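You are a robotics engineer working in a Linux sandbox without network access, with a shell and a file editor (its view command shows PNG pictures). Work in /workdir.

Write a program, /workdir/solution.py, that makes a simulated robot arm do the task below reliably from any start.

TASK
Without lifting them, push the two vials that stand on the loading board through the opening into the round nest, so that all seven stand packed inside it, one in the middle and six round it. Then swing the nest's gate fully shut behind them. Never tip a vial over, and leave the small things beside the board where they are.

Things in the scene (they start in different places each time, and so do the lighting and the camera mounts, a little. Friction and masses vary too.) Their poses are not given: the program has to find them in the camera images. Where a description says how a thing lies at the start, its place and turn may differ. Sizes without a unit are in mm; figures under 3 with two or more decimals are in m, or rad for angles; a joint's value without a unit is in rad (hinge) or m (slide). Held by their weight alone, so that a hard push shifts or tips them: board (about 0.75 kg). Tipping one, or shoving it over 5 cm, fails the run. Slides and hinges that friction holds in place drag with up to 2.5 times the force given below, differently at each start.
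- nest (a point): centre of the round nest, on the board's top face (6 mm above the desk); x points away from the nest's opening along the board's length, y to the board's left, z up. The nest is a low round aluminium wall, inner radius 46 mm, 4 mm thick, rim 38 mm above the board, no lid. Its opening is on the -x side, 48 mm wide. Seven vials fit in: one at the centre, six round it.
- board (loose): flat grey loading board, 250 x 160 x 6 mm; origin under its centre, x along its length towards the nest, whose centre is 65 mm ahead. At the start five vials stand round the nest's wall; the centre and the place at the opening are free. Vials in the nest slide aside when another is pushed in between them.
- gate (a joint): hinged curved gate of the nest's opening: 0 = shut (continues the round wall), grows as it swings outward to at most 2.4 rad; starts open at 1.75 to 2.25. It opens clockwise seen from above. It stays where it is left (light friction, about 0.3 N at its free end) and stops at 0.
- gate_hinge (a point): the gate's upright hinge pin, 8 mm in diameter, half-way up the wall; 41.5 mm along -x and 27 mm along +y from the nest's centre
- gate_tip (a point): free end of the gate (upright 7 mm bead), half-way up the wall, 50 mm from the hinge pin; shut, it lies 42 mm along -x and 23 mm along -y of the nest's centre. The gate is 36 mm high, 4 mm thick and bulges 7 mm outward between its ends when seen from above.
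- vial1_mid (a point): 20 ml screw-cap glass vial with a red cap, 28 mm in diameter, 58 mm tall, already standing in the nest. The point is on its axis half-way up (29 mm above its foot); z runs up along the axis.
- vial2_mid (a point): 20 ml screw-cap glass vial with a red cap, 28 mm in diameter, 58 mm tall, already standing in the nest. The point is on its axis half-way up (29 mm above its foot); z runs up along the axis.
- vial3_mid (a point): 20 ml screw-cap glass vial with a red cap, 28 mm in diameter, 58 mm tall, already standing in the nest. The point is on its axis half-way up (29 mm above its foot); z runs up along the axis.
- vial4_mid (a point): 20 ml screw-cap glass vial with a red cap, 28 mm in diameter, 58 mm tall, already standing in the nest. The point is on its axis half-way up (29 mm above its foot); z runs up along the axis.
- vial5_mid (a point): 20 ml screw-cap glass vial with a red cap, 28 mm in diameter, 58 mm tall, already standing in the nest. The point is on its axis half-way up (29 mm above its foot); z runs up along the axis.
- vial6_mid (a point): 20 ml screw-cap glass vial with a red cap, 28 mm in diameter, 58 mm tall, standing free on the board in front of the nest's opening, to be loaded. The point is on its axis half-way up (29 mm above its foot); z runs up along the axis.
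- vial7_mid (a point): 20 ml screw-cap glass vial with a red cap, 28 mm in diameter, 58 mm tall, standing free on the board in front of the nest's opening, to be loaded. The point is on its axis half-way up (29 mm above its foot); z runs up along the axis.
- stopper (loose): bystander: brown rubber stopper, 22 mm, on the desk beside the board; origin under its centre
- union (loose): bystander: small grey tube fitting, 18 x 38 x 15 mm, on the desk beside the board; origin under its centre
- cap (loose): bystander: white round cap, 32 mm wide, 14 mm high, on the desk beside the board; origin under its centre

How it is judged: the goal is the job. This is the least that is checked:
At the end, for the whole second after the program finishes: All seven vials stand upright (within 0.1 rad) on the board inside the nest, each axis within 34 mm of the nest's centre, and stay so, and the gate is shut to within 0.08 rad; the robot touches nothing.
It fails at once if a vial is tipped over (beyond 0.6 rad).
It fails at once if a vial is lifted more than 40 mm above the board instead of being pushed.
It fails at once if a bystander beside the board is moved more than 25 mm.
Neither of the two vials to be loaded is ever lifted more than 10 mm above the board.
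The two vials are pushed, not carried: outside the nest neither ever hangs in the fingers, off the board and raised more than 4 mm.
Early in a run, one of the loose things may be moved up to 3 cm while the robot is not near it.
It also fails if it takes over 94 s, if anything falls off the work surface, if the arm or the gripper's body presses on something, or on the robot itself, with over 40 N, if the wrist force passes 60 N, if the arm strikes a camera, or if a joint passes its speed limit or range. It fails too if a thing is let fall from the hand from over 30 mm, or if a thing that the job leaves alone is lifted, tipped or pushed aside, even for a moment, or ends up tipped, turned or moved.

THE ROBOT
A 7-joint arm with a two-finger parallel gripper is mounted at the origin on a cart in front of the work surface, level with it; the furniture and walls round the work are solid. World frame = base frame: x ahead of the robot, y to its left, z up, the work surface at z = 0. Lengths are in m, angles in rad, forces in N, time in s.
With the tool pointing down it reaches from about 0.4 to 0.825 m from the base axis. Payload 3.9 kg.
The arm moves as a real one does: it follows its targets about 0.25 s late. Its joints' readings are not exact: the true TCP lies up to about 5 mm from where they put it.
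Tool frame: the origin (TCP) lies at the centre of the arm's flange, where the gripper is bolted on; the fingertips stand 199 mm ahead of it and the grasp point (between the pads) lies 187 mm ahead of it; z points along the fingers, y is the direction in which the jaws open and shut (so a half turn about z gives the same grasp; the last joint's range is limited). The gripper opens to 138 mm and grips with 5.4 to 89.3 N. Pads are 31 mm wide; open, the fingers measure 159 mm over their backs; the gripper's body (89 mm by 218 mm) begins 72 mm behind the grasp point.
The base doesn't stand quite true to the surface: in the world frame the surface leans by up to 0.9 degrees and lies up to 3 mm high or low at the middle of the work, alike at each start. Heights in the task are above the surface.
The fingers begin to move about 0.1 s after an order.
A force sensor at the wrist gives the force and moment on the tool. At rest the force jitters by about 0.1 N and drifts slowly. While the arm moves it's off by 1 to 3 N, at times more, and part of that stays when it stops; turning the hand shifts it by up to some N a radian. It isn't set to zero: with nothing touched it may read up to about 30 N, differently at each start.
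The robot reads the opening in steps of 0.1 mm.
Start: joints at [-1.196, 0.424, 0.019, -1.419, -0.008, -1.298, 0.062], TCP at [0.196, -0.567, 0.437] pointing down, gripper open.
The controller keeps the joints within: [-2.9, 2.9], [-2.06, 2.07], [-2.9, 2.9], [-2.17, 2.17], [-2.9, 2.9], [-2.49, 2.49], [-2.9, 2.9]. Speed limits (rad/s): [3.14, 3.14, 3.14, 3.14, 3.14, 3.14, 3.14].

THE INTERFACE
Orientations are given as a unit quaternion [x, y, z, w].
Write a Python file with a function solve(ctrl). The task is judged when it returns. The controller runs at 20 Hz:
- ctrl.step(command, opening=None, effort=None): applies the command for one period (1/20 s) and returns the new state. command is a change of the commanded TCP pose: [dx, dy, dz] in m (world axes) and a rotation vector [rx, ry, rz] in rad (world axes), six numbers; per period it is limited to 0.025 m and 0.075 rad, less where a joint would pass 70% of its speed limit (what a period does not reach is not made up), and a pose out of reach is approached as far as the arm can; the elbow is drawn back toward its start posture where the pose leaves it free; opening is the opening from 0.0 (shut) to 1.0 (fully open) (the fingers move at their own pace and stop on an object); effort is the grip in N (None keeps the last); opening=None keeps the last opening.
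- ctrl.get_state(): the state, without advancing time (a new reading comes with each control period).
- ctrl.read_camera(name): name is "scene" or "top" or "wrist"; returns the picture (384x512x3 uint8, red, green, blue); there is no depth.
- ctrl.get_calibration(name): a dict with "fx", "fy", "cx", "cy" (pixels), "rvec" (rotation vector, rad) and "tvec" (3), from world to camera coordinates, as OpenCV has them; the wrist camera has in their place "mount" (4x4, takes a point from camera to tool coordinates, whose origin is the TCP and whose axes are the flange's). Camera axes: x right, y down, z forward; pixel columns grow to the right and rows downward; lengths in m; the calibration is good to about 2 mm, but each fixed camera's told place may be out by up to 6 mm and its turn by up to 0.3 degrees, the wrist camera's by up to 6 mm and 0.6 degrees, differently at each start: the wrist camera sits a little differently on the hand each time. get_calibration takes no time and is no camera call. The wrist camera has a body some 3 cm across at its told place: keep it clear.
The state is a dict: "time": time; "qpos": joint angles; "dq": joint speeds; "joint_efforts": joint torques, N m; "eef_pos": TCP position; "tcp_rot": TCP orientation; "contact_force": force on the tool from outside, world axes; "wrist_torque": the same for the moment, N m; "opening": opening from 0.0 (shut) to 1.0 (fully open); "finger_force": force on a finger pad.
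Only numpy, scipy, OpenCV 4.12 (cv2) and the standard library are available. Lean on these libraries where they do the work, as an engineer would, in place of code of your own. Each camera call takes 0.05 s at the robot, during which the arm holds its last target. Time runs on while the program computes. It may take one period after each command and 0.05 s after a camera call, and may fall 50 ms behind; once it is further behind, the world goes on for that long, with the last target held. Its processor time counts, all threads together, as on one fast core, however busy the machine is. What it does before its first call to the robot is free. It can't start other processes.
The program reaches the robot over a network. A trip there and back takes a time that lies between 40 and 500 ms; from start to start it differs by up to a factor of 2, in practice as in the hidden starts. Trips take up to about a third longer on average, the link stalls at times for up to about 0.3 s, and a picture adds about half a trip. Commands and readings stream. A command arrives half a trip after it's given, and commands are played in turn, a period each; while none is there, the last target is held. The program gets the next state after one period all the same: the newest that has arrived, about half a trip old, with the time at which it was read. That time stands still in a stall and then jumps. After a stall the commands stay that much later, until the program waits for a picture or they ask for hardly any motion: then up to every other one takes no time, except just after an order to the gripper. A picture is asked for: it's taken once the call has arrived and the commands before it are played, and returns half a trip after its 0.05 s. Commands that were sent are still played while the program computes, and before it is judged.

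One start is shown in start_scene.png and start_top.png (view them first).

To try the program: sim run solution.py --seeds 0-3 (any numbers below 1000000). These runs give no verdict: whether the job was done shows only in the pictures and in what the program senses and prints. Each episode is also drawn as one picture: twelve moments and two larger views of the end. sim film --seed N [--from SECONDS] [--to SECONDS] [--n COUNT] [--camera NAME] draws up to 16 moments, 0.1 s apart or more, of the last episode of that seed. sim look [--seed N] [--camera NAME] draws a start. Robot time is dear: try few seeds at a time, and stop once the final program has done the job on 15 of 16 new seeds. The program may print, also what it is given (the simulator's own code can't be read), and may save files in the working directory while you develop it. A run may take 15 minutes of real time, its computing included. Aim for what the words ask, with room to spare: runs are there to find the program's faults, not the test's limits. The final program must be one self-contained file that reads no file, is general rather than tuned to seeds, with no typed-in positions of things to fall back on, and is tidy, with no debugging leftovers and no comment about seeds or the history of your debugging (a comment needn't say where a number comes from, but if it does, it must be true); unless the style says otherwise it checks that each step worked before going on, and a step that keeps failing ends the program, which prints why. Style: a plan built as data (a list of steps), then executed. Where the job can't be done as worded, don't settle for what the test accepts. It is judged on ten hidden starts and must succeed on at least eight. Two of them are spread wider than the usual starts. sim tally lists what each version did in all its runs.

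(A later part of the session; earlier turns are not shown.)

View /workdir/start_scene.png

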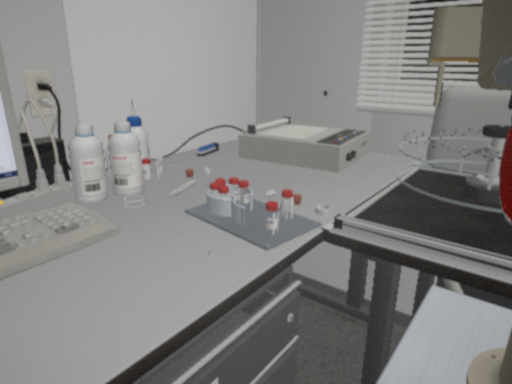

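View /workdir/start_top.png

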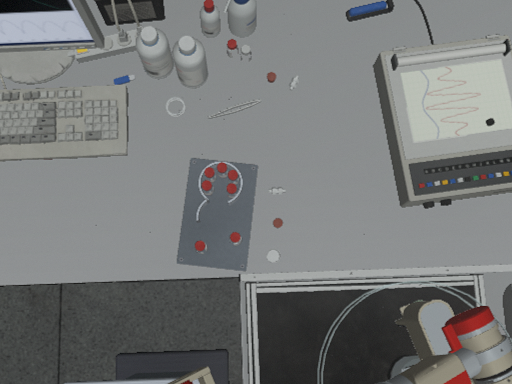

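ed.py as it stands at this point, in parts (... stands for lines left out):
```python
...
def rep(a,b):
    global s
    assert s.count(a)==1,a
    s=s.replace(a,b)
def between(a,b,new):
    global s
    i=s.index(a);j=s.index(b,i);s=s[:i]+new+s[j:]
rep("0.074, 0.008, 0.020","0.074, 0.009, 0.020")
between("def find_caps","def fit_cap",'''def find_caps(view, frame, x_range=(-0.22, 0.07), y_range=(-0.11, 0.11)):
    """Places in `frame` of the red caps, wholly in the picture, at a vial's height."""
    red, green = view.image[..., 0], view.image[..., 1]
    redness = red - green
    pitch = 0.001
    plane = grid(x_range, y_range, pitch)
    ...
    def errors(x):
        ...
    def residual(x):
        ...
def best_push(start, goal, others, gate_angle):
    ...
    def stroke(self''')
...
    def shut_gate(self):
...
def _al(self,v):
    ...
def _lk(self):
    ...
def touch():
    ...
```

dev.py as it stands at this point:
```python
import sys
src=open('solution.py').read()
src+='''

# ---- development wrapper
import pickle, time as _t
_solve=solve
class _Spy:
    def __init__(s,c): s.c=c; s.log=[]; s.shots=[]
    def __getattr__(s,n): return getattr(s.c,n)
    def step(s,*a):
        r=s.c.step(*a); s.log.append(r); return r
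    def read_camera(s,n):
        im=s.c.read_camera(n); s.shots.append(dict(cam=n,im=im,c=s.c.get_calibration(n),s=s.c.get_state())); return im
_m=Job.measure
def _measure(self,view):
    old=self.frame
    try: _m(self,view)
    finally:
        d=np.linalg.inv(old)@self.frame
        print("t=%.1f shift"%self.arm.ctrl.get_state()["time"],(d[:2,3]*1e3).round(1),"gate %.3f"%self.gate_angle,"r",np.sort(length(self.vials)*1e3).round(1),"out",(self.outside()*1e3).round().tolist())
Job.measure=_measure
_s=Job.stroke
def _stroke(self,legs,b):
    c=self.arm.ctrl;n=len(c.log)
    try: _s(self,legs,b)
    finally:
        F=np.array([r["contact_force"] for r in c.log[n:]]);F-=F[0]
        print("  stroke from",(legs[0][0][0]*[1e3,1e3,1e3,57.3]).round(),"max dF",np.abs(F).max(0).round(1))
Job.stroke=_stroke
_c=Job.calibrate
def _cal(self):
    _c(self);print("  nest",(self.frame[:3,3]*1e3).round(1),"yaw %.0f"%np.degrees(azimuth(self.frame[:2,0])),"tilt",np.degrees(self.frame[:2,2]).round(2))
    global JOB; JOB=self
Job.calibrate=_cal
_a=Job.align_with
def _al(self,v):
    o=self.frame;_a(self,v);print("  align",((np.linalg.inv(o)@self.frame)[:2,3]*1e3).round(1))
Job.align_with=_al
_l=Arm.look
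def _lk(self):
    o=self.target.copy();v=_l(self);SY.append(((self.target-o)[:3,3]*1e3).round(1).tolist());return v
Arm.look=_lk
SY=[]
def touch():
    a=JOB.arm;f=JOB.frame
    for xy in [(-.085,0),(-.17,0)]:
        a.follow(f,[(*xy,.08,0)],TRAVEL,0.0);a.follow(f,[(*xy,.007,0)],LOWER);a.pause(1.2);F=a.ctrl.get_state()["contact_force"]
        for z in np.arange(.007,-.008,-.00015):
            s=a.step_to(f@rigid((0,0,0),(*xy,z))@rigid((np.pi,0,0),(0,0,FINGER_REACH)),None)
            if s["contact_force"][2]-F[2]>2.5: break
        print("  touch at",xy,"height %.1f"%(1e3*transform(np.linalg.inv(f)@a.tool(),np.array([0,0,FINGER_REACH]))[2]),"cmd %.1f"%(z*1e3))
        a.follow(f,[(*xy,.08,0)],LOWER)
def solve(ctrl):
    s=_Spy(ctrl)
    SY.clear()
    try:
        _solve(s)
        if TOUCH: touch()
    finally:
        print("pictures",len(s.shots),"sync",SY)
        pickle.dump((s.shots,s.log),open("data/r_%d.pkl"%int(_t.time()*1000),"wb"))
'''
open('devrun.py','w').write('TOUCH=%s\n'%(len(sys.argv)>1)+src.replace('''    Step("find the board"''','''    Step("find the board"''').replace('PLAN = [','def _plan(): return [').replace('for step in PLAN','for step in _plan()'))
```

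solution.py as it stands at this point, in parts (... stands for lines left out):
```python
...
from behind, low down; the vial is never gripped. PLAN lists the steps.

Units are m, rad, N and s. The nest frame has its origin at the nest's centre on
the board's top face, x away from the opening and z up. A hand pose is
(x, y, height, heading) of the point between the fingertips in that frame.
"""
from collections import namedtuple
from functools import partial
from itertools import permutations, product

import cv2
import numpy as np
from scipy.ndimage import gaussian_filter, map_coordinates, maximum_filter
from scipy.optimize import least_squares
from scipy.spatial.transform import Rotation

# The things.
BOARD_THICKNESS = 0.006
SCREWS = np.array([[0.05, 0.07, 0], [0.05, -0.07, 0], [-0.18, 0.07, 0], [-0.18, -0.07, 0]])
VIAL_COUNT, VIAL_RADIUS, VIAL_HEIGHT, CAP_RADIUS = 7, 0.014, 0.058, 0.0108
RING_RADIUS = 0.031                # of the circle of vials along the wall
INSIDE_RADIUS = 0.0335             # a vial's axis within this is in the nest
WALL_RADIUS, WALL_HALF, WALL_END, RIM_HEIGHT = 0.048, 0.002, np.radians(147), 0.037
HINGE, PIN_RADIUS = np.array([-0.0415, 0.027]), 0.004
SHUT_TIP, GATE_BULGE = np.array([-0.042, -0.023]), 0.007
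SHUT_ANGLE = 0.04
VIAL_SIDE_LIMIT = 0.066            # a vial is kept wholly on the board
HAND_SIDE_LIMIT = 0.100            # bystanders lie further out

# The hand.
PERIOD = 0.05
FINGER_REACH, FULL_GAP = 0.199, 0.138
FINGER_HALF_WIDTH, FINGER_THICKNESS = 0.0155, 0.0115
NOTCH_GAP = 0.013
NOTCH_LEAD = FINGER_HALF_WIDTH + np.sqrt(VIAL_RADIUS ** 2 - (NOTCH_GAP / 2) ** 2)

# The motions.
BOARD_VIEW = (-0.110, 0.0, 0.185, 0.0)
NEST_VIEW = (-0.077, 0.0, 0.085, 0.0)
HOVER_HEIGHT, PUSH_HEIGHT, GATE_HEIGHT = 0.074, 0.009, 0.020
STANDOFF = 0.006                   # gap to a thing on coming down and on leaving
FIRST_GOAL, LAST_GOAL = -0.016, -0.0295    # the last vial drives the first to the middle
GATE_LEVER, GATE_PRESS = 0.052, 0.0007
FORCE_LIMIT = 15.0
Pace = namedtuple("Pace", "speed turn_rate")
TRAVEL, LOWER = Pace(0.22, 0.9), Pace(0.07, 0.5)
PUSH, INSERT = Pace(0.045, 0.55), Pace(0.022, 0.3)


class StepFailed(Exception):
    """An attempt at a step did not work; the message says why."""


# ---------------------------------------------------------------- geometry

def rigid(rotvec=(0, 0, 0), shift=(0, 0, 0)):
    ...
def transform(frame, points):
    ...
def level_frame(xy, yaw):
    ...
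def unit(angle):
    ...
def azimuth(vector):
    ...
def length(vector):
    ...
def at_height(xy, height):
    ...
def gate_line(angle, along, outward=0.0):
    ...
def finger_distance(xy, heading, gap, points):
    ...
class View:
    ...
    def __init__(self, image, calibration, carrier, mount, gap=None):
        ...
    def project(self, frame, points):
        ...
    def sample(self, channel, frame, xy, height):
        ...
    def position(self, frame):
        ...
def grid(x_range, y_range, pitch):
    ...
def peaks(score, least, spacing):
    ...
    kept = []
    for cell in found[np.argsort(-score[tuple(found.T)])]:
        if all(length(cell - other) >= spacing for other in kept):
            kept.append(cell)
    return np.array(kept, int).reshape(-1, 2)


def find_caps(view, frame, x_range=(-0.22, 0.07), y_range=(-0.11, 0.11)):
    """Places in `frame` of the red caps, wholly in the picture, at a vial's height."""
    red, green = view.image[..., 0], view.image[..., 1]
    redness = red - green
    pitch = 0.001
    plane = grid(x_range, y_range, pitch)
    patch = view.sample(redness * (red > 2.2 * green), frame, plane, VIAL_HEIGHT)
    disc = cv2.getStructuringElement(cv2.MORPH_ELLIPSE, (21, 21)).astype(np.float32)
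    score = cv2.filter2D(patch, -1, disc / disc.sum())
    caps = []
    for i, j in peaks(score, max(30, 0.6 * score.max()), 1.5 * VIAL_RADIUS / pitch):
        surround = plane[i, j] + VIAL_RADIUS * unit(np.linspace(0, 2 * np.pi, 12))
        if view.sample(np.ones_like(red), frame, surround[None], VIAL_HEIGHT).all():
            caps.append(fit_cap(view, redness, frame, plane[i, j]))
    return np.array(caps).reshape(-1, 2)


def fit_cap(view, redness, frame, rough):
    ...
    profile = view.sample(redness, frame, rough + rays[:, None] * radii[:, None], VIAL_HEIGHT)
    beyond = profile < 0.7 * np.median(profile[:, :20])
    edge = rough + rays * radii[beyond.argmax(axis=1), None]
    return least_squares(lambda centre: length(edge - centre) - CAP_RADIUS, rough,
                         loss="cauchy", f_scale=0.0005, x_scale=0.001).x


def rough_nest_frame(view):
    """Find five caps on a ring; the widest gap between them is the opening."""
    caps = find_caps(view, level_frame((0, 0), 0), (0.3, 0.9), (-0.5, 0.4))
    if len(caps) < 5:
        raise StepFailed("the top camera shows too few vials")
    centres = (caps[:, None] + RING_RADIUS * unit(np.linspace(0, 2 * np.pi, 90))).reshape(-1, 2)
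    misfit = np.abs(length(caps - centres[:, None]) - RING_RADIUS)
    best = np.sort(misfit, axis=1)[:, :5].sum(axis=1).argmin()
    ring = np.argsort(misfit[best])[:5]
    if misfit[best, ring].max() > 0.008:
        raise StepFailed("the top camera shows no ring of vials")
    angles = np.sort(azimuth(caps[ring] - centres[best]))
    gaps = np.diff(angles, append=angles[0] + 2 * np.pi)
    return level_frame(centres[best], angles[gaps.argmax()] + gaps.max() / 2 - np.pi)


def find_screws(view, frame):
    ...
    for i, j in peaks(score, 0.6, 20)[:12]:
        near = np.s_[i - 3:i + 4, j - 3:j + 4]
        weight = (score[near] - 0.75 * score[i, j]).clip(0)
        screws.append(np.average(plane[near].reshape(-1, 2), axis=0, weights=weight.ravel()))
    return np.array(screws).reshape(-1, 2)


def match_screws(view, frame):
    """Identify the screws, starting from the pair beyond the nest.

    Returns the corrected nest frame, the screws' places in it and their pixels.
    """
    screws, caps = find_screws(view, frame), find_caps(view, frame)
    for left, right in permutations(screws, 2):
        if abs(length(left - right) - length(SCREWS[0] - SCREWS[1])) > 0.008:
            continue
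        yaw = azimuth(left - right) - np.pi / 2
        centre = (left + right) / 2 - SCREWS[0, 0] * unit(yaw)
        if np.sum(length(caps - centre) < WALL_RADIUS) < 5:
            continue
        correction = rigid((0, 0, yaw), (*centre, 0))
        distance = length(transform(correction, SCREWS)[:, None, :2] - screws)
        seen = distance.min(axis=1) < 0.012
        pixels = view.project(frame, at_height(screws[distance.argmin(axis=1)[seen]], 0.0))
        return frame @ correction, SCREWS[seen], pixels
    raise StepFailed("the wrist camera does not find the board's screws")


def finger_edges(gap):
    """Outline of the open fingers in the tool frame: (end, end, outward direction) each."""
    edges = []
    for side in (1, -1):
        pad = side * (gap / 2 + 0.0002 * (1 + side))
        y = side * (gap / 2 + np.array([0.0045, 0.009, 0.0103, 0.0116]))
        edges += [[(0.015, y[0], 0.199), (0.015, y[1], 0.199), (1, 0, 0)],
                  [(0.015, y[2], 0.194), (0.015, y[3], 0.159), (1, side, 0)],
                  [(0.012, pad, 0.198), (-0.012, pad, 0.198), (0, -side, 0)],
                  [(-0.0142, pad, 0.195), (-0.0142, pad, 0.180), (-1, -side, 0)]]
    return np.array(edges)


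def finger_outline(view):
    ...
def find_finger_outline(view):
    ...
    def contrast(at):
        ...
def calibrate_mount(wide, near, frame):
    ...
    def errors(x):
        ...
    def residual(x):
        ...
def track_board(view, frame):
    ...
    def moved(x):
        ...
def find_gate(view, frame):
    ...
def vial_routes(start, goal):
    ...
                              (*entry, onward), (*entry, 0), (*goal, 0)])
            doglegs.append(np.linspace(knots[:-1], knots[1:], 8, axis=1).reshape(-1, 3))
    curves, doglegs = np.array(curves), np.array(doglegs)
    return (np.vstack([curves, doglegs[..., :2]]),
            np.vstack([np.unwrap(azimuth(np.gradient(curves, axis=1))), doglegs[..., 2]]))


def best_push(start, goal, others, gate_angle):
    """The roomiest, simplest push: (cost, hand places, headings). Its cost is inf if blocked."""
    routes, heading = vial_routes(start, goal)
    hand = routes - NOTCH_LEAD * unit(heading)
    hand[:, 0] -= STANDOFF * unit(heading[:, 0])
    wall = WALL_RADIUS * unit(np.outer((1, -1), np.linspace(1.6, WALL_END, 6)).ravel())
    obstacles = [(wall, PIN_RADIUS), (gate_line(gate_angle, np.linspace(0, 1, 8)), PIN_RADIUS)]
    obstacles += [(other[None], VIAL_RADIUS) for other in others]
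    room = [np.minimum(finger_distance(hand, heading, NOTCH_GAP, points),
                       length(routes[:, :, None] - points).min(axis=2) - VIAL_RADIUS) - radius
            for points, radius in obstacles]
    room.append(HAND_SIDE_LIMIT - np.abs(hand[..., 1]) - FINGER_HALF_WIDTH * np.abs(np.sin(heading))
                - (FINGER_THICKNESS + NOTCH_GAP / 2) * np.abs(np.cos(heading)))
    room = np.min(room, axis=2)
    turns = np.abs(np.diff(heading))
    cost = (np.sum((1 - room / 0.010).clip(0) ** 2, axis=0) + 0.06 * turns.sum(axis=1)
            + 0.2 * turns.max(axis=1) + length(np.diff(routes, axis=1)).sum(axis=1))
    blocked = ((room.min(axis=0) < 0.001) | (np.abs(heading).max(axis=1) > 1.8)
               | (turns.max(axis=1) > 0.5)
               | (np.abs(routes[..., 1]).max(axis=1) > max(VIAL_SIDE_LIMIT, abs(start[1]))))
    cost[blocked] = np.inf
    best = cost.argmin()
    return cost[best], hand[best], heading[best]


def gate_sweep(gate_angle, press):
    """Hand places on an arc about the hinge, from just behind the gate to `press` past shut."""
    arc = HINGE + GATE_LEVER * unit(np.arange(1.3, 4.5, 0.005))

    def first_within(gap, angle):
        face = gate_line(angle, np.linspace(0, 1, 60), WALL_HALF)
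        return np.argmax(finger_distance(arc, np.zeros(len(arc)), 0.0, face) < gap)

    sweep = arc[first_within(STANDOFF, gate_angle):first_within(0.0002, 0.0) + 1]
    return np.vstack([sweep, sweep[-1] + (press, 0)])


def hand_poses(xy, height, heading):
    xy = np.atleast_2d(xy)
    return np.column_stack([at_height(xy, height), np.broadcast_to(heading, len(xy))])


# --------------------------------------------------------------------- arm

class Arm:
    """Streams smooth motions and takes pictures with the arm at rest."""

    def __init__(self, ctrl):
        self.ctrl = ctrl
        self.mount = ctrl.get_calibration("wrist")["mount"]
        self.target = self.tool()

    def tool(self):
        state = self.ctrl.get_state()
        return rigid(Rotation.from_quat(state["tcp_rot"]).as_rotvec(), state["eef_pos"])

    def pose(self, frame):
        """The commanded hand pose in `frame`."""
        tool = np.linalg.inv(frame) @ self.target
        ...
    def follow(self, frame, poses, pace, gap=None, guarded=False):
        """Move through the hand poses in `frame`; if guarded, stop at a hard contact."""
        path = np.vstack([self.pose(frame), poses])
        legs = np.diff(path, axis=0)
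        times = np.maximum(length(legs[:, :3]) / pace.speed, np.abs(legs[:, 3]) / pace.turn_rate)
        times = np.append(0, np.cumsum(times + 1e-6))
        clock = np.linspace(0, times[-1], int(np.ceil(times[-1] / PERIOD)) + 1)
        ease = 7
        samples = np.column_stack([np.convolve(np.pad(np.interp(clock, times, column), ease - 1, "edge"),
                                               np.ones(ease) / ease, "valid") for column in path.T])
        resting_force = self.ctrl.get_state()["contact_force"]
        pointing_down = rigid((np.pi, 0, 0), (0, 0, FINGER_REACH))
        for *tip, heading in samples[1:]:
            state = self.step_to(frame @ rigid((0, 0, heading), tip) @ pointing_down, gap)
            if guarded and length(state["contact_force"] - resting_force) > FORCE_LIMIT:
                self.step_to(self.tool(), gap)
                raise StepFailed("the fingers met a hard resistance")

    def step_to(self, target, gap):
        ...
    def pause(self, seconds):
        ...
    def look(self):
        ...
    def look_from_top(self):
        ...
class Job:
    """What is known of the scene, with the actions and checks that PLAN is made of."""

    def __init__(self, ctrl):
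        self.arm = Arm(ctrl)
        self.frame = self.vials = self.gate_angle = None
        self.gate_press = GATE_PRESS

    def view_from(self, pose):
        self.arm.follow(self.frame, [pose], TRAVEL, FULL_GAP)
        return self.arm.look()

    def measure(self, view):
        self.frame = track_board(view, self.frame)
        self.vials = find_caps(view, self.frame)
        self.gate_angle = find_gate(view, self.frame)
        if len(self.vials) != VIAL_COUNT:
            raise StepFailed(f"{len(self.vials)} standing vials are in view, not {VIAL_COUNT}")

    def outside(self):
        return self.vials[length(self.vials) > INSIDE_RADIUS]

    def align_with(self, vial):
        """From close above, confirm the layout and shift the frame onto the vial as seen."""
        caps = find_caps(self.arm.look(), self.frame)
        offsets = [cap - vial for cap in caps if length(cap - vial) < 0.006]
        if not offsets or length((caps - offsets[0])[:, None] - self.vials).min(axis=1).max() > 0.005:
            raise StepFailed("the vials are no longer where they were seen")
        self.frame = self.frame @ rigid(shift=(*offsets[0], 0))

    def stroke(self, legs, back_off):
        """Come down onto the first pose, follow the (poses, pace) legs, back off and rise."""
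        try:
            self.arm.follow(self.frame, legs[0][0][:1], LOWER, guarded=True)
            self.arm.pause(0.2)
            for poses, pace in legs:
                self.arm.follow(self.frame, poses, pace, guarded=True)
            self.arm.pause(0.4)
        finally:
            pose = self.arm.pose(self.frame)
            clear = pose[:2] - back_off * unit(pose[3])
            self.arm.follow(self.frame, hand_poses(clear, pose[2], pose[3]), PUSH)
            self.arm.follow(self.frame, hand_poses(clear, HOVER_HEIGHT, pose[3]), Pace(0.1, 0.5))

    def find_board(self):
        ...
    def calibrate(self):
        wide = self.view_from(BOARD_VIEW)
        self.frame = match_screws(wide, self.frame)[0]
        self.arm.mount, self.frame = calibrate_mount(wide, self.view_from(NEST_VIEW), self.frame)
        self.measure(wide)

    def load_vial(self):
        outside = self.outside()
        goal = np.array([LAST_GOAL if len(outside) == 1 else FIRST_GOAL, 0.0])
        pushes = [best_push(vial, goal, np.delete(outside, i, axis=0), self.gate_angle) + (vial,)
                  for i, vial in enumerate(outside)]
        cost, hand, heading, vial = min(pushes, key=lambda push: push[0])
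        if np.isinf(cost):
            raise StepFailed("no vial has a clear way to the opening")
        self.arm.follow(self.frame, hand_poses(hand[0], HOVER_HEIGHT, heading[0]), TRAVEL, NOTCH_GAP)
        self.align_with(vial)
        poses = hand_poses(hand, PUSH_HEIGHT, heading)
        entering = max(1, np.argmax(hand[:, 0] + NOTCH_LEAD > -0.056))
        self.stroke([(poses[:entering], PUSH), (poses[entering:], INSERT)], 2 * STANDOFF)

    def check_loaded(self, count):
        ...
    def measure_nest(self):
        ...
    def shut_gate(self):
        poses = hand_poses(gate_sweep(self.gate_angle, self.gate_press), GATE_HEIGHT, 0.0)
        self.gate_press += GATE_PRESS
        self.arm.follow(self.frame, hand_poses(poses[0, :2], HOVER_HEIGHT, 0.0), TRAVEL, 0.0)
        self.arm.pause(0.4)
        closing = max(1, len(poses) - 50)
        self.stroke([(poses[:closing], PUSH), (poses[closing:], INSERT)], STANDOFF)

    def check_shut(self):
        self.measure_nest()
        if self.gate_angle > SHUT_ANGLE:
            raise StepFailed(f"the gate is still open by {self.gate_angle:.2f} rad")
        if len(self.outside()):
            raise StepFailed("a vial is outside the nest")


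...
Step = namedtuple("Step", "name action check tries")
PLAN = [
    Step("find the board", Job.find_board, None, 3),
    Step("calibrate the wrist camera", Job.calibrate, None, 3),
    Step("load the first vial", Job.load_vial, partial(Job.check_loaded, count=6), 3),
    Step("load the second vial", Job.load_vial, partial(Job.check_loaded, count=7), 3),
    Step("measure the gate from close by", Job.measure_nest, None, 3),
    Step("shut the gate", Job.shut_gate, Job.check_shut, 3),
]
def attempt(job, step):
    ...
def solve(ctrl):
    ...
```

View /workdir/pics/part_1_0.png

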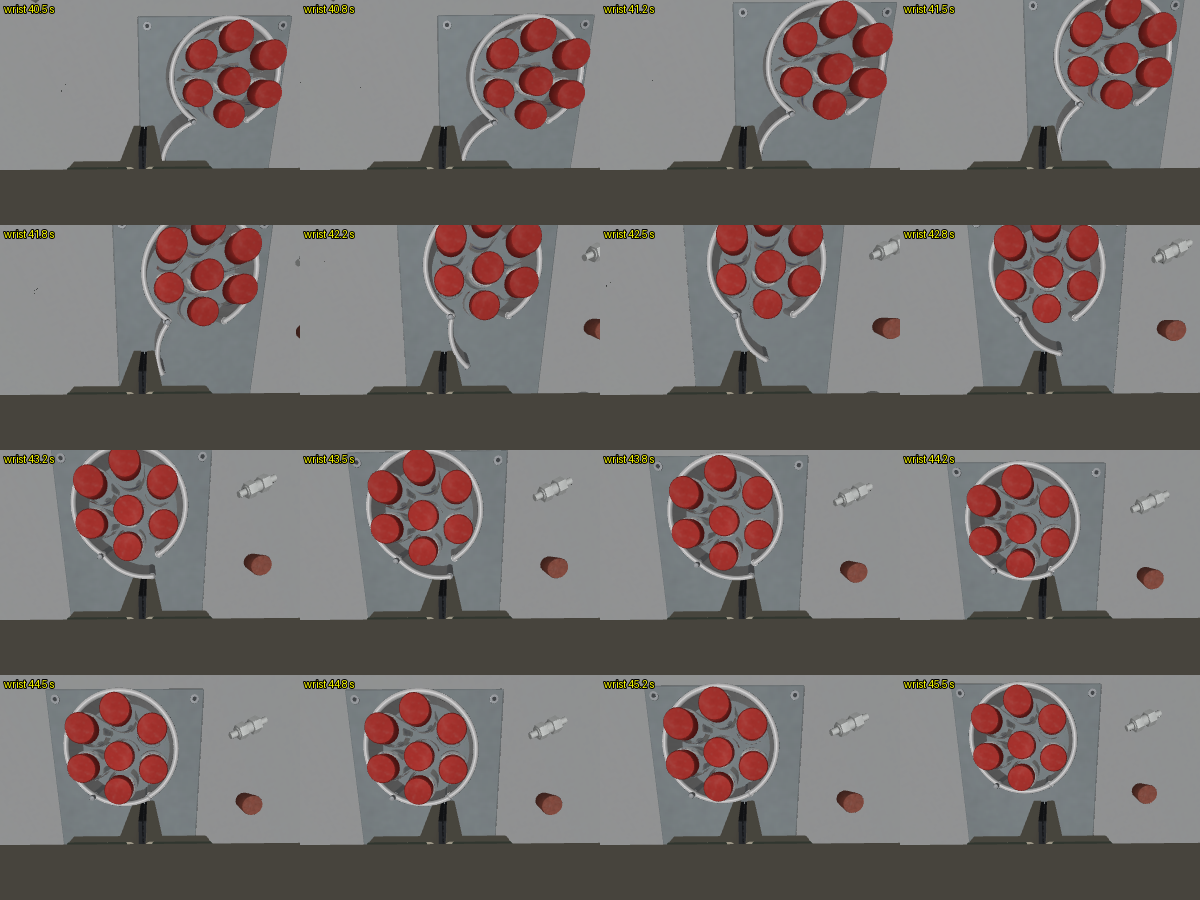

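```bash
cd /workdir; cat > ed.py <<'E'
exec(open('ed.py').read().split('rep("0.074')[0]) if 0 else None
s=open('solution.py').read()
def rep(a,b):
    global s
    assert s.count(a)==1,a
    s=s.replace(a,b)
def between(a,b,new):
    global s
    i=s.index(a);j=s.index(b,i);s=s[:i]+new+s[j:]
rep("0.074, 0.009, 0.020","0.074, 0.008, 0.020")
rep("GATE_LEVER, GATE_PRESS = 0.052, 0.0007","GATE_LEVER, GATE_PRESS = 0.038, 0.001       # where the gate is pushed, and how far past shut")
rep("NOTCH_GAP = 0.013","FINGER_CORNER = np.array([0.015, -0.0105])   # front right corner of the shut fingertips\nNOTCH_GAP = 0.013")
between("def gate_sweep","def hand_poses",'''def gate_sweep(gate_angle, press):
    """Hand poses that swing the gate shut with one finger corner, and the gate angle at each.

    The hand turns with the gate so that only this corner touches. The corner creeps
    towards the gate's tip, since sliding towards the hinge would wedge it.
    """
    angles = np.linspace(gate_angle + STANDOFF / GATE_LEVER, -press / GATE_LEVER, 60)
    along = GATE_LEVER / length(SHUT_TIP - HINGE) - 0.06 * angles
    contact = gate_line(angles, along[:, None], WALL_HALF)[:, 0]
    heading = 0.5 - 0.6 * angles
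    hand = contact - length(FINGER_CORNER) * unit(heading + azimuth(FINGER_CORNER))
    return hand_poses(hand, GATE_HEIGHT, heading), angles


''')
between("        poses = hand_poses(gate_sweep","    def check_shut",'''        poses, angles = gate_sweep(self.gate_angle, self.gate_press)
        self.gate_press += GATE_PRESS / 2
        self.arm.follow(self.frame, hand_poses(poses[0, :2], HOVER_HEIGHT, poses[0, 3]), TRAVEL, 0.0)
        self.arm.pause(0.8)
        closing = max(1, np.argmax(angles < 0.35))
        self.stroke([(poses[:closing], SWING), (poses[closing:], LATCH)], STANDOFF)

''')
rep("Pace(0.022, 0.3)\n","Pace(0.022, 0.3)\nSWING, LATCH = Pace(0.035, 0.35), Pace(0.015, 0.2)\n")
rep("TRAVEL, LOWER = Pace(0.22, 0.9), Pace(0.07, 0.5)","TRAVEL, LOWER, RISE = Pace(0.22, 0.9), Pace(0.07, 0.5), Pace(0.1, 0.5)")
rep("pose[3]), Pace(0.1, 0.5))","pose[3]), RISE)")
rep("SHUT_ANGLE = 0.04","SHUT_ANGLE = 0.025")
open('solution.py','w').write(s)
E
python3 ed.py; python3 -c "
from solution import *
np.set_printoptions(precision=1,suppress=True)
for g in (2.4,1.75,.05):
    p,a=gate_sweep(g,.001);print(p[[0,-1]]*[1e3,1e3,1e3,57.3],finger_distance(p[:,:2],p[:,3],0,.05*unit(np.linspace(0,WALL_END,50))).min(),finger_distance(p[:1,:2],p[:1,3],0,gate_line(g,np.linspace(0,1,50),.002))*1e3)
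"; python3 dev.py; sim run devrun.py --seeds 4-7
```

```text
[[-49.3  75.4  20.  -59.3]
 [-66.2  -9.5  20.   29.6]] 0.02454392770844531 [3.4]
[[-74.7  63.3  20.  -36.9]
 [-66.2  -9.5  20.   29.6]] 0.02515628993878564 [3.6]
[[-74.5  -3.6  20.   21.5]
 [-66.2  -9.5  20.   29.6]] 0.02515628993878564 [4.5]
seed 4: ran (54.02 s, 0.96 s of it while the program computed)
  peaks (forces smoothed over 0.04 s; joint_speed as a share of its limit): {'wrist_N': 3.21, 'joint_speed': 0.31}
  printed:
    t=8.3 shift [-0.7  0.4] gate 2.045 r [ 30.4  31.   31.3  31.3  31.5 106.2 146.8] out [[-96.0, -44.0], [-146.0, -17.0]]
      nest [608.9 -79.4   7.4] yaw -19 tilt [-0.23  0.32]
      align [ 0.4 -0.1]
      stroke from [-178.  -29.    8.   20.] max dF [1.7 1.4 1.1]
    t=21.8 shift [-0.3  0.1] gate 2.045 r [ 18.5  30.4  30.9  31.3  31.3  31.6 106.1] out [[-96.0, -44.0]]
      align [ 0.4 -0.5]
      stroke from [-122.  -66.    8.   40.] max dF [2.2 1.4 1.4]
    t=37.6 shift [-0.3  0.6] gate 2.045 r [ 2.6 29.3 30.4 31.  31.3 31.3 31.6] out []
    t=40.0 shift [ 0.4 -0.6] gate 2.050 r [ 2.6 29.1 30.2 31.1 31.2 31.4 31.5] out []
      stroke from [-64.  71.  20. -47.] max dF [2.4 1.4 1.7]
    t=52.6 shift [0.  0.2] gate -0.010 r [ 2.5 29.1 30.3 31.1 31.3 31.4 31.5] out []
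    Done: seven vials in the nest, the furthest 31.5 mm from its centre; gate at -0.010 rad.
    pictures 20 sync [[-3.1, -0.3, 9.0], [-0.1, -0.0, -0.1], [0.4, -0.0, 0.1], [-0.5, -0.1, 0.1], [-1.0, 0.4, -0.9], [1.4, -0.2, 1.2], [-0.3, 0.1, -0.5], [0.6, -0.1, 0.7]]
seed 5: ran (51.34 s, 0.92 s of it while the program computed)
  peaks (forces smoothed over 0.04 s; joint_speed as a share of its limit): {'wrist_N': 3.37, 'joint_speed': 0.3}
  printed:
    t=8.5 shift [-0.4  0.7] gate 1.760 r [ 30.5  30.6  31.   31.2  31.2 133.5 162. ] out [[-158.0, 34.0], [-129.0, -35.0]]
      nest [ 619.1 -247.5    9.2] yaw -10 tilt [-0.2   0.23]
      align [ 0.2 -1. ]
      stroke from [-158.  -52.    8.   30.] max dF [1.3 1.1 1.2]
    t=22.9 shift [-0.1  1. ] gate 1.760 r [ 17.3  30.5  30.8  31.   31.2  31.3 162. ] out [[-158.0, 34.0]]
      align [-0.  -0.5]
      stroke from [-188.   51.    8.  -30.] max dF [1.8 1.5 1.4]
    t=35.8 shift [-0.   0.4] gate 1.760 r [ 4.2 30.5 30.8 31.  31.2 31.2 31.2] out []
    t=38.0 shift [ 0.2 -0.4] gate 1.765 r [ 3.9 30.5 30.6 30.9 31.  31.4 31.5] out []
      stroke from [-74.  64.  20. -37.] max dF [3.1 2.7 1.7]
    t=50.0 shift [0.5 0. ] gate -0.015 r [ 4.  30.5 30.7 30.9 31.1 31.4 31.4] out []
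    Done: seven vials in the nest, the furthest 31.4 mm from its centre; gate at -0.015 rad.
    pictures 22 sync [[-3.3, -0.4, 9.0], [0.2, 0.1, -0.0], [0.1, -0.0, 0.1], [-0.2, -0.1, 0.0], [0.1, 0.0, -0.3], [-0.2, -0.4, 0.3], [0.4, 0.8, 0.0], [0.7, -0.7, 0.9]]
seed 6: ran (51.95 s, 0.98 s of it while the program computed)
  peaks (forces smoothed over 0.04 s; joint_speed as a share of its limit): {'wrist_N': 4.22, 'joint_speed': 0.3}
  printed:
    t=8.1 shift [-0.5  1.1] gate 2.235 r [ 30.   30.   31.2  31.2  31.4 109.7 146. ] out [[-141.0, 36.0], [-109.0, -12.0]]
      nest [ 611.4 -198.7    8.6] yaw -6 tilt [-0.19  0.14]
      align [ 0.4 -1.1]
      stroke from [-142.  -18.    8.   10.] max dF [1.1 1.1 1.2]
    t=21.3 shift [-0.3  0.9] gate 2.240 r [ 16.   30.   30.1  31.3  31.3  31.4 146. ] out [[-141.0, 36.0]]
      align [ 0.2 -0.8]
      stroke from [-173.   48.    8.  -20.] max dF [2.1 1.2 1.6]
    t=35.0 shift [-0.2  0.6] gate 2.240 r [ 4.4 29.9 30.1 31.1 31.3 31.3 31.3] out []
    t=37.3 shift [ 0.4 -0.3] gate 2.245 r [ 4.2 29.9 30.2 30.8 31.1 31.1 31.4] out []
      stroke from [-56.  74.  20. -54.] max dF [3.8 1.9 1.9]
    t=50.6 shift [ 0.4 -0.1] gate -0.015 r [ 4.2 30.  30.1 30.8 31.1 31.2 31.4] out []
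    Done: seven vials in the nest, the furthest 31.4 mm from its centre; gate at -0.015 rad.
    pictures 17 sync [[-3.3, -0.5, 9.0], [0.1, 0.2, -0.1], [-1.2, 0.5, 0.4], [0.7, -1.3, -0.3], [0.4, 0.7, -0.1], [-0.1, -0.5, -0.0], [0.4, 1.0, -0.0], [0.5, -0.8, 0.8]]
seed 7: ran (53.46 s, 1.04 s of it while the program computed)
  peaks (forces smoothed over 0.04 s; joint_speed as a share of its limit): {'wrist_N': 3.23, 'joint_speed': 0.32}
  printed:
    t=8.4 shift [-0.8  0.6] gate 1.895 r [ 30.3  30.5  30.7  30.7  30.9 148.8 160. ] out [[-155.0, 40.0], [-143.0, -40.0]]
      nest [ 590.7 -198.5    8.4] yaw -12 tilt [-0.06  0.29]
      align [ 0.7 -0.7]
      stroke from [-173.  -56.    8.   30.] max dF [1.8 1.6 1.4]
    t=23.0 shift [-0.4  0.9] gate 1.895 r [ 17.4  30.3  30.6  30.7  30.7  30.9 159.9] out [[-155.0, 40.0]]
      align [ 0.3 -0.4]
      stroke from [-187.   52.    8.  -20.] max dF [1.4 1.5 1.6]
    t=37.2 shift [-0.4 -0.2] gate 1.895 r [ 4.2 30.4 30.6 30.7 30.7 30.8 31.6] out []
    t=39.4 shift [ 0.6 -0.3] gate 1.900 r [ 4.  30.3 30.7 30.7 30.7 30.8 31.3] out []
      stroke from [-70.  67.  20. -42.] max dF [3.2 1.6 2.1]
    t=52.0 shift [0.1 0. ] gate -0.005 r [ 4.  30.3 30.7 30.7 30.8 30.8 31.3] out []
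    Done: seven vials in the nest, the furthest 31.3 mm from its centre; gate at -0.005 rad.
    pictures 17 sync [[-3.3, -0.5, 9.0], [0.1, 0.2, 0.0], [0.0, 0.0, -0.0], [-0.1, -0.1, 0.0], [0.1, 0.1, -0.0], [-0.0, -0.1, 0.0], [0.0, 0.0, -0.0], [0.7, -0.2, 0.7]]
seed 4 drawn, picture: /workdir/pics/film_13_4.png
seed 5 drawn, picture: /workdir/pics/film_13_5.png
seed 6 drawn, picture: /workdir/pics/film_13_6.png
seed 7 drawn, picture: /workdir/pics/film_13_7.png
4 run
```

```bash
cd /workdir; cat > mar.py <<'E'
import pickle,glob,numpy as np
from solution import *
np.set_printoptions(precision=3,suppress=True,linewidth=220)
A=[]
for f in sorted(glob.glob('data/r_*.pkl')):
    sh,log=pickle.load(open(f,'rb'))
    q=np.array([s['qpos'] for s in log]);p=np.array([s['eef_pos'] for s in log]);i=q[:,3].argmin()
    A+=[np.c_[length(p[:,:2]),p[:,2],q[:,3]]]
    o=[]
    for s in (sh[0],sh[2],sh[-1]):
        im=s['im'].astype(np.float32)
        if s['cam']=='top': im=im[120:260,100:350]
        m=cv2.erode((im[...,0]>2*im[...,1]+10).astype(np.uint8),np.ones((5,5)))>0
        o.append(np.median(im[m],0)[:2])
    print('q4 min %.3f r %.3f z %.3f'%(q[i,3],length(p[i,:2]),p[i,2]),'q7',q[:,6].min().round(2),q[:,6].max().round(2),'cap',np.ravel(o))
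A=np.vstack(A)
for z0,z1 in((.205,.22),(.275,.29)):
    B=A[(A[:,1]>z0)&(A[:,1]<z1)&(A[:,0]<.5)];print(z0,np.polyval(np.polyfit(B[:,2],B[:,0],1),-2.17))
E
python3 mar.py; rm pics/look_*; for i in $(seq 100 123); do sim look --seed $i --camera top >/dev/null; done; python3 -c "
import cv2,glob,numpy as np
ims=[cv2.imread(f)[70:290,90:390] for f in sorted(glob.glob('pics/look_*'))]
cv2.imwrite('a.png',np.vstack([np.hstack(ims[i:i+6]) for i in range(0,24,6)]))"
```

View /workdir/a.png

```text
q4 min -1.932 r 0.496 z 0.282 q7 -0.6 0.27 cap [170.  51. 177.  48. 177.  48.]
q4 min -2.095 r 0.437 z 0.215 q7 -0.8 0.06 cap [177.  54. 214.  62. 224.  66.]
q4 min -2.154 r 0.403 z 0.217 q7 -1.03 0.06 cap [165.  50. 193.  68. 199.  68.]
q4 min -1.933 r 0.501 z 0.219 q7 -0.3 0.53 cap [166.  51. 163.  45. 175.  49.]
q4 min -2.107 r 0.433 z 0.216 q7 -0.6 0.43 cap [170.  51. 177.  48. 185.  51.]
q4 min -2.004 r 0.472 z 0.216 q7 -0.82 0.53 cap [143.  43. 213.  63. 227.  70.]
q4 min -2.030 r 0.463 z 0.216 q7 -0.69 0.82 cap [139.  55. 187.  50. 202.  56.]
q4 min -2.102 r 0.433 z 0.215 q7 -0.73 0.73 cap [148.  43. 180.  49. 191.  53.]
q4 min -2.118 r 0.433 z 0.214 q7 -0.63 1.17 cap [139.  41. 198.  62. 209.  66.]
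0.205 0.4064692315683631
0.275 0.3825783322227838
```

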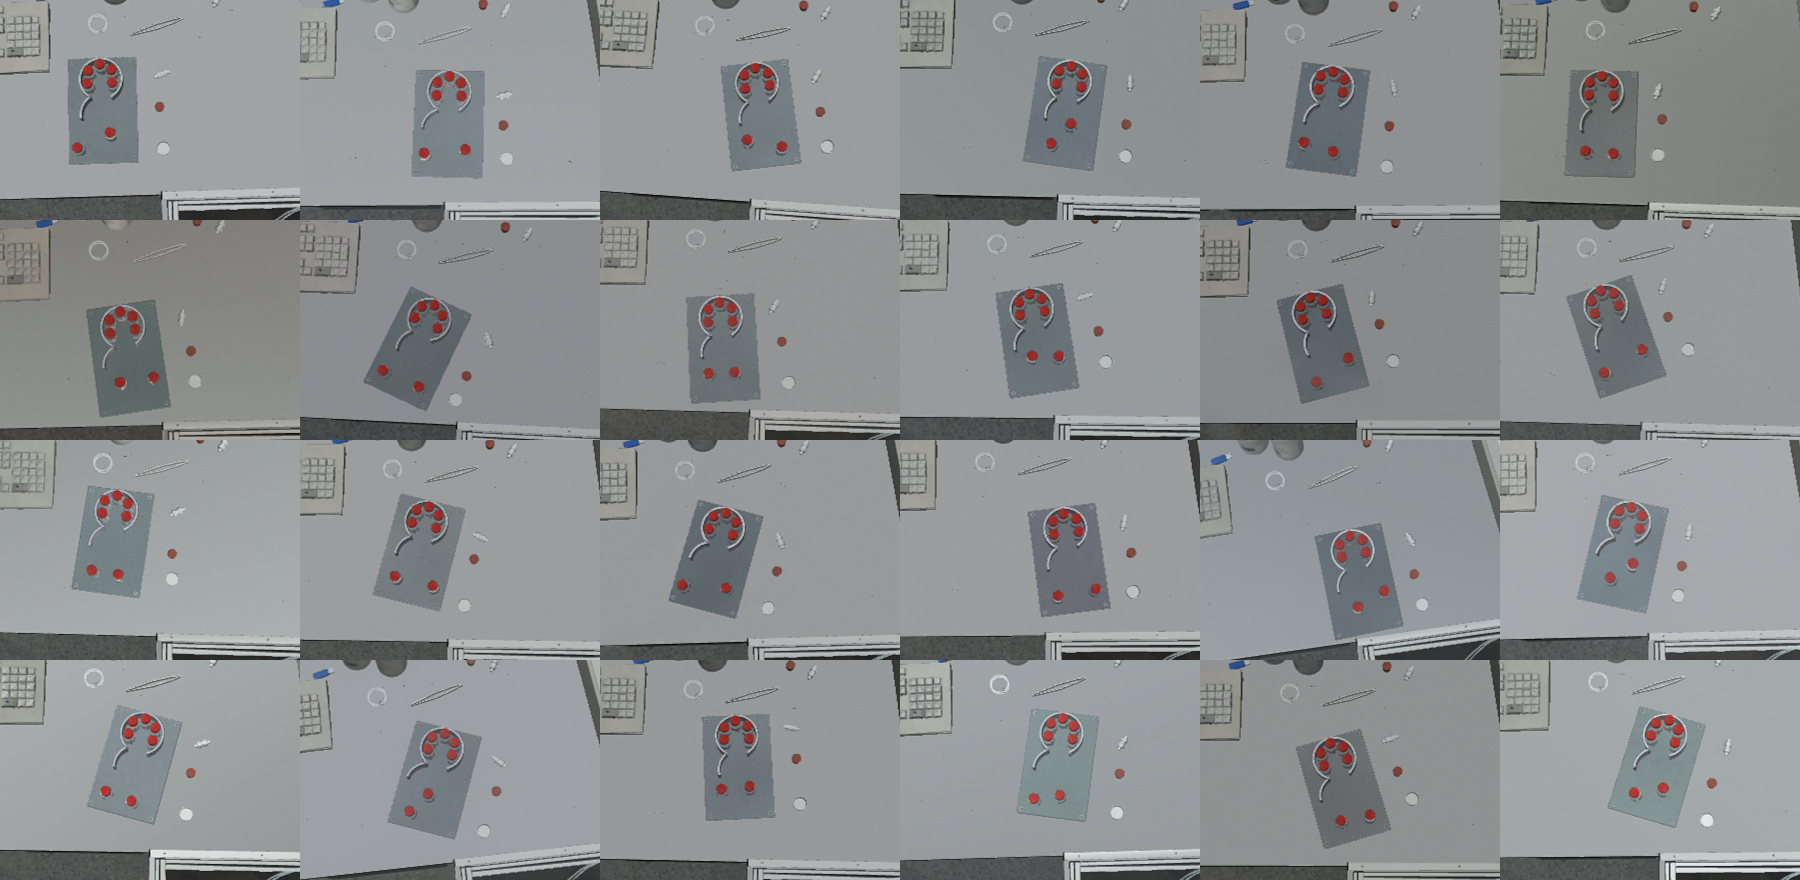

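```bash
cd /workdir; cat > ed.py <<'E'
s=open('solution.py').read()
def rep(a,b):
    global s
    assert s.count(a)==1,a
    s=s.replace(a,b)
def between(a,b,new):
    global s
    i=s.index(a);j=s.index(b,i);s=s[:i]+new+s[j:]
rep("import permutations, product","import combinations, permutations, product")
rep("INSIDE_RADIUS = 0.0335             # a vial's axis within this is in the nest","INSIDE_RADIUS = 0.035              # the wall allows 0.032; the rest is for measuring error")
rep("BOARD_VIEW = (-0.110,","BOARD_VIEW = (-0.102,")
rep("\n# The motions.","""UPRIGHT_REACH = 0.41               # nearer the base than this the hand leans, to spare the elbow
LEAN_LEVER, MAX_LEAN = 0.28, 0.12

# The motions.""")
rep("def find_caps(view, frame, x_range=(-0.22, 0.07), y_range=(-0.11, 0.11)):","def find_caps(view, frame, x_range, y_range):")
rep("red > 2.2 * green","red > 1.7 * green")
rep("0.6 * score.max()","0.55 * score.max()")
rep("def rough_nest_frame",'''def find_vials(view, frame):
    """Places of the vials that stand on the board."""
    caps = find_caps(view, frame, (-0.21, 0.06), (-0.095, 0.095))
    return caps[np.abs(caps[:, 1]) < VIAL_SIDE_LIMIT + 0.006]


def rough_nest_frame''')
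between("def match_screws","def finger_edges",'''def match_screws(view, frame):
    """Identify the screws, given a nest frame that is right to a few centimetres.

    Returns the corrected frame, the screws' places in it and their pixels.
    """
    screws, matches = find_screws(view, frame), []
    for (a, b), (model_a, model_b) in product(permutations(screws, 2), combinations(SCREWS[:, :2], 2)):
        yaw = azimuth(b - a) - azimuth(model_b - model_a)
        centre = a - length(model_a) * unit(azimuth(model_a) + yaw)
        if length(centre) < 0.07 and np.cos(yaw) > 0.8:
            correction = rigid((0, 0, yaw), (*centre, 0))
            distance = length(transform(correction, SCREWS)[:, None, :2] - screws)
            seen = distance.min(axis=1) < 0.010
            pixels = view.project(frame, at_height(screws[distance.argmin(axis=1)[seen]], 0.0))
            matches.append((frame @ correction, SCREWS[seen], pixels))
    best = max(matches, key=lambda match: len(match[1]), default=None)
    if best is None or len(best[1]) < 2:
        raise StepFailed("the wrist camera does not find the board's screws")
    return best


''')
rep('''def best_push(start, goal, others, gate_angle):''','''def best_push(start, goal, others, gate_angle, base):''')
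rep("    room = np.min(room, axis=2)","    room.append(length(hand - base) - (UPRIGHT_REACH - LEAN_LEVER * MAX_LEAN - 0.010))\n    room = np.min(room, axis=2)")
rep('''        pushes = [best_push(vial, goal, np.delete(outside, i, axis=0), self.gate_angle) + (vial,)''','''        base = np.linalg.inv(self.frame)[:2, 3]
        pushes = [(*best_push(vial, goal, np.delete(outside, i, axis=0), self.gate_angle, base), vial)''')
rep('''        pointing_down = rigid((np.pi, 0, 0), (0, 0, FINGER_REACH))
        for *tip, heading in samples[1:]:
            state = self.step_to(frame @ rigid((0, 0, heading), tip) @ pointing_down, gap)
''','''        for pose in samples[1:]:
            state = self.step_to(tool_frame(frame, pose), gap)
''')
rep('''# --------------------------------------------------------------------- arm
''','''# --------------------------------------------------------------------- arm

def tool_frame(frame, pose):
    """The tool's frame in the world for a hand pose in `frame`."""
    tip = frame @ rigid((0, 0, pose[3]), pose[:3])
    lean = np.clip((UPRIGHT_REACH - length(tip[:2, 3])) / LEAN_LEVER, 0, MAX_LEAN)
    axis = np.append(unit(azimuth(tip[:2, 3]) + np.pi / 2), 0)
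    tip[:3, :3] = Rotation.from_rotvec(lean * axis).as_matrix() @ tip[:3, :3]
    return tip @ rigid((np.pi, 0, 0), (0, 0, FINGER_REACH))

''')
between("    def view_from","    def outside",'''    def view_from(self, pose):
        """A picture from a pose over the board, following the board if it is not as expected."""
        for _ in range(2):
            self.arm.follow(self.frame, [pose], TRAVEL, FULL_GAP)
            view = self.arm.look()
            expected, self.frame = self.frame, match_screws(view, self.frame)[0]
            if length(self.frame[:2, 3] - expected[:2, 3]) < 0.018:
                break
        return view

    def measure(self, view):
        self.frame = track_board(view, self.frame)
        vials = find_vials(view, self.frame)
        if len(vials) != VIAL_COUNT:
            raise StepFailed(f"{len(vials)} standing vials are in view, not {VIAL_COUNT}")
        self.vials, self.gate_angle = vials, find_gate(view, self.frame)

''')
rep("caps = find_caps(self.arm.look(), self.frame)","caps = find_vials(self.arm.look(), self.frame)")
rep('''        self.frame = match_screws(wide, self.frame)[0]
        self.arm.mount, self.frame = calibrate_mount(wide, self.view_from(NEST_VIEW), self.frame)
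''','''        near = self.view_from(NEST_VIEW)
        self.arm.mount, self.frame = calibrate_mount(wide, near, self.frame)
''')
open('solution.py','w').write(s)

s=open('dev.py').read()
rep("SY=[]\n",'''SY=[]
if FAKE:
    _fb=Job.find_board
    def _fb2(self): _fb(self); self.frame=self.frame@rigid(shift=(-.03,0.005,0))
    Job.find_board=_fb2
    _cc=Job.calibrate
    def _cc2(self): _cc(self); self.frame=self.frame@rigid(shift=(-.02,-.022,0))
    Job.calibrate=_cc2
''')
rep("'TOUCH=%s\\n'%(len(sys.argv)>1)","'TOUCH=False\\nFAKE=%s\\n'%(len(sys.argv)>1)")
rep('print("pictures",len(s.shots),"sync",SY)','print("pictures",len(s.shots),"q4 min %.3f"%min(r["qpos"][3] for r in s.log),"max sync %.1f"%np.abs(SY[1:]+[[0,0,0]]).max())')
open('dev.py','w').write(s)
E
python3 ed.py; cat > off3.py <<'E'
import pickle,glob,numpy as np,cv2
from solution import *
np.set_printoptions(precision=3,suppress=True,linewidth=220)
mk=lambda v:View(v['im'],v['c'],rigid(Rotation.from_quat(v['s']['tcp_rot']).as_rotvec(),v['s']['eef_pos']),v['c']['mount'],v['s']['opening']*.138)
for f in sorted(glob.glob('data/r_*.pkl')):
    sh,log=pickle.load(open(f,'rb'));t=sh[0];top=np.linalg.inv(rigid(t['c']['rvec'],t['c']['tvec']))
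    fr=rough_nest_frame(View(t['im'],t['c'],np.eye(4),top));o=[]
    for s in sh[1:]:
        v=mk(s)
        try: f2,p,_=match_screws(v,fr);o.append((len(p),len(find_vials(v,f2))))
        except StepFailed: o.append((0,len(find_vials(v,fr))))
    d=np.linalg.inv(fr)@match_screws(mk(sh[2]),fr)[0]
    print(d[:2,3]*1e3,'%.0f'%np.degrees(azimuth(d[:2,0])),' '.join('%d/%d'%x for x in o))
for f in sorted(glob.glob('pics/look_*')):
    v=View(cv2.imread(f)[...,::-1],t['c'],np.eye(4),top);fr=rough_nest_frame(v);print(f[10:],fr[:2,3],'%.0f'%np.degrees(azimuth(fr[:2,0])),len(find_vials(v,fr)),end=' | ')
E
python3 off3.py; python3 dev.py fake; sim run devrun.py --seeds 105; python3 dev.py; sim run devrun.py --seeds 1
```

```text
[-7.706 -1.762] 0 4/7 4/7 2/6 2/6 2/4 2/4 4/7 2/4 2/4 4/7 4/7 2/4 2/4 4/7 4/7
[1.828 9.913] -1 4/7 4/7 4/7 2/6 2/6 0/3 0/2 0/3 4/7 2/1 4/7 2/7
[ 2.837 -1.048] 1 4/7 4/7 2/5 2/5 2/5 2/2 2/2 3/7 3/7 2/1 4/7 4/7 2/7 2/7
[-4.207 -1.301] 1 4/7 4/7 4/7 3/7 2/5 2/5 2/5 2/5 2/2 2/2 3/7 2/1 2/1 4/7 2/7 2/7
[-7.265 -3.389] 0 4/7 4/7 4/7 2/6 2/6 2/6 2/3 2/4 2/4 2/4 4/7 2/1 4/7 2/7 2/7 2/7 2/7 2/7
[ 6.634 -1.002] 0 4/7 4/7 4/7 4/7 4/7 2/5 2/5 2/5 0/2 0/2 0/2 0/2 0/2 4/7 4/7 0/1 0/1 4/7 2/7 2/7 2/7
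[ 5.216 -1.32 ] 0 4/7 4/7 4/7 4/7 2/6 2/6 2/6 2/2 2/2 4/7 4/7 0/1 4/7 2/7 2/7 2/7
[2.069 0.435] 1 4/7 4/7 4/7 2/5 2/5 2/5 0/2 0/2 0/2 0/2 4/7 2/1 4/7 2/7 2/7 2/7
[6.135 3.784] 0 4/7 4/7 4/7 2/6 2/6 2/6 2/2 2/2 2/2 2/2 4/7 2/2 2/2 4/7 4/7 2/7 2/7 2/7 2/7
10.png [ 0.652 -0.126] 0 7 | 11.png [ 0.621 -0.234] -3 7 | 12.png [ 0.639 -0.252] 5 7 | 13.png [ 0.643 -0.28 ] -9 7 | 14.png [ 0.635 -0.195] -9 7 | 15.png [ 0.624 -0.129] -4 7 | 16.png [ 0.588 -0.173] 7 7 | 17.png [ 0.604 -0.189] -27 7 | 18.png [ 0.609 -0.17 ] 0 7 | 19.png [ 0.627 -0.195] 8 7 | 20.png [ 0.621 -0.156] 13 7 | 21.png [ 0.638 -0.137] 17 7 | 22.png [ 0.671 -0.16 ] -9 7 | 23.png [ 0.645 -0.183] -15 7 | 24.png [ 0.631 -0.175] -16 7 | 25.png [ 0.626 -0.27 ] 5 7 | 26.png [ 0.576 -0.24 ] 10 7 | 27.png [ 0.644 -0.189] -14 7 | 28.png [ 0.663 -0.219] -18 7 | 5.png [ 0.629 -0.218] -16 7 | 6.png [ 0.657 -0.206] 1 7 | 7.png [ 0.662 -0.262] -10 7 | 8.png [ 0.607 -0.2  ] 14 7 | 9.png [ 0.658 -0.27 ] -19 7 | seed 105: ran (62.29 s, 1.42 s of it while the program computed)
  peaks (forces smoothed over 0.04 s; joint_speed as a share of its limit): {'wrist_N': 3.96, 'joint_speed': 0.3}
  printed:
    t=10.4 shift [-0.1  0.5] gate 1.940 r [ 30.2  30.3  30.4  30.8  31.9 128.8 166.4] out [[-127.0, -20.0], [-158.0, 52.0]]
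      nest [ 632.8 -100.3    8.1] yaw 1 tilt [-0.11  0.24]
    load the first vial: the vials are no longer where they were seen
    t=18.9 shift [0. 0.] gate 1.940 r [ 30.2  30.3  30.3  30.7  31.9 128.7 166.4] out [[-127.0, -20.0], [-158.0, 52.0]]
    load the first vial: 5 vials are in the nest, not 6
      align [-0.2 -0.7]
      stroke from [-159.  -32.    8.   20.] max dF [2.2 1.4 1. ]
    t=32.6 shift [0.  0.1] gate 1.940 r [ 16.5  30.1  30.4  30.5  30.8  31.9 166.5] out [[-158.0, 52.0]]
      align [-0.3 -0.2]
      stroke from [-190.   65.    8.  -22.] max dF [1.4 1.  1.2]
    t=45.9 shift [0.  0.1] gate 1.940 r [ 4.1 30.2 30.3 30.5 30.8 31.4 32. ] out []
    t=48.2 shift [0. 0.] gate 1.945 r [ 3.8 30.2 30.3 30.3 30.9 31.  31.8] out []
      stroke from [-68.  69.  20. -44.] max dF [2.5 1.8 1.3]
    t=60.8 shift [-0.  0.] gate -0.015 r [ 3.8 30.2 30.2 30.3 31.  31.  31.9] out []
    Done: seven vials in the nest, the furthest 31.9 mm from its centre; gate at -0.015 rad.
    pictures 24 q4 min -2.078 max sync 1.1
seed 105 drawn, picture: /workdir/pics/film_14_105.png
1 run
seed 1: ran (52.45 s, 0.92 s of it while the program computed)
  peaks (forces smoothed over 0.04 s; joint_speed as a share of its limit): {'wrist_N': 3.3, 'joint_speed': 0.28}
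  printed:
    t=8.1 shift [0.1 0.7] gate 1.890 r [ 30.7  30.8  30.8  30.9  31.6 155.2 160.5] out [[-147.0, 51.0], [-156.0, -37.0]]
      nest [587.5 -57.    7.2] yaw 21 tilt [-0.01  0.3 ]
      align [-0.5 -0.9]
      stroke from [-188.  -49.    8.   20.] max dF [1.5 1.4 1.7]
    t=23.4 shift [0. 0.] gate 1.890 r [ 16.4  30.8  30.8  31.   31.1  31.5 155.1] out [[-147.0, 51.0]]
      align [-0.2 -0.4]
      stroke from [-178.   64.    8.  -23.] max dF [1.6 1.5 1.3]
    t=36.2 shift [-0.1  0.1] gate 1.890 r [ 3.7 30.8 30.8 30.9 30.9 31.2 31.6] out []
    t=38.5 shift [0. 0.] gate 1.890 r [ 3.4 30.5 30.8 30.8 30.9 31.1 31.4] out []
      stroke from [-70.  67.  20. -42.] max dF [4.1 1.9 2. ]
    t=51.1 shift [0. 0.] gate -0.020 r [ 3.5 30.5 30.8 30.9 30.9 31.1 31.5] out []
    Done: seven vials in the nest, the furthest 31.5 mm from its centre; gate at -0.020 rad.
    pictures 15 q4 min -2.145 max sync 1.5
seed 1 drawn, picture: /workdir/pics/film_15_1.png
1 run
```

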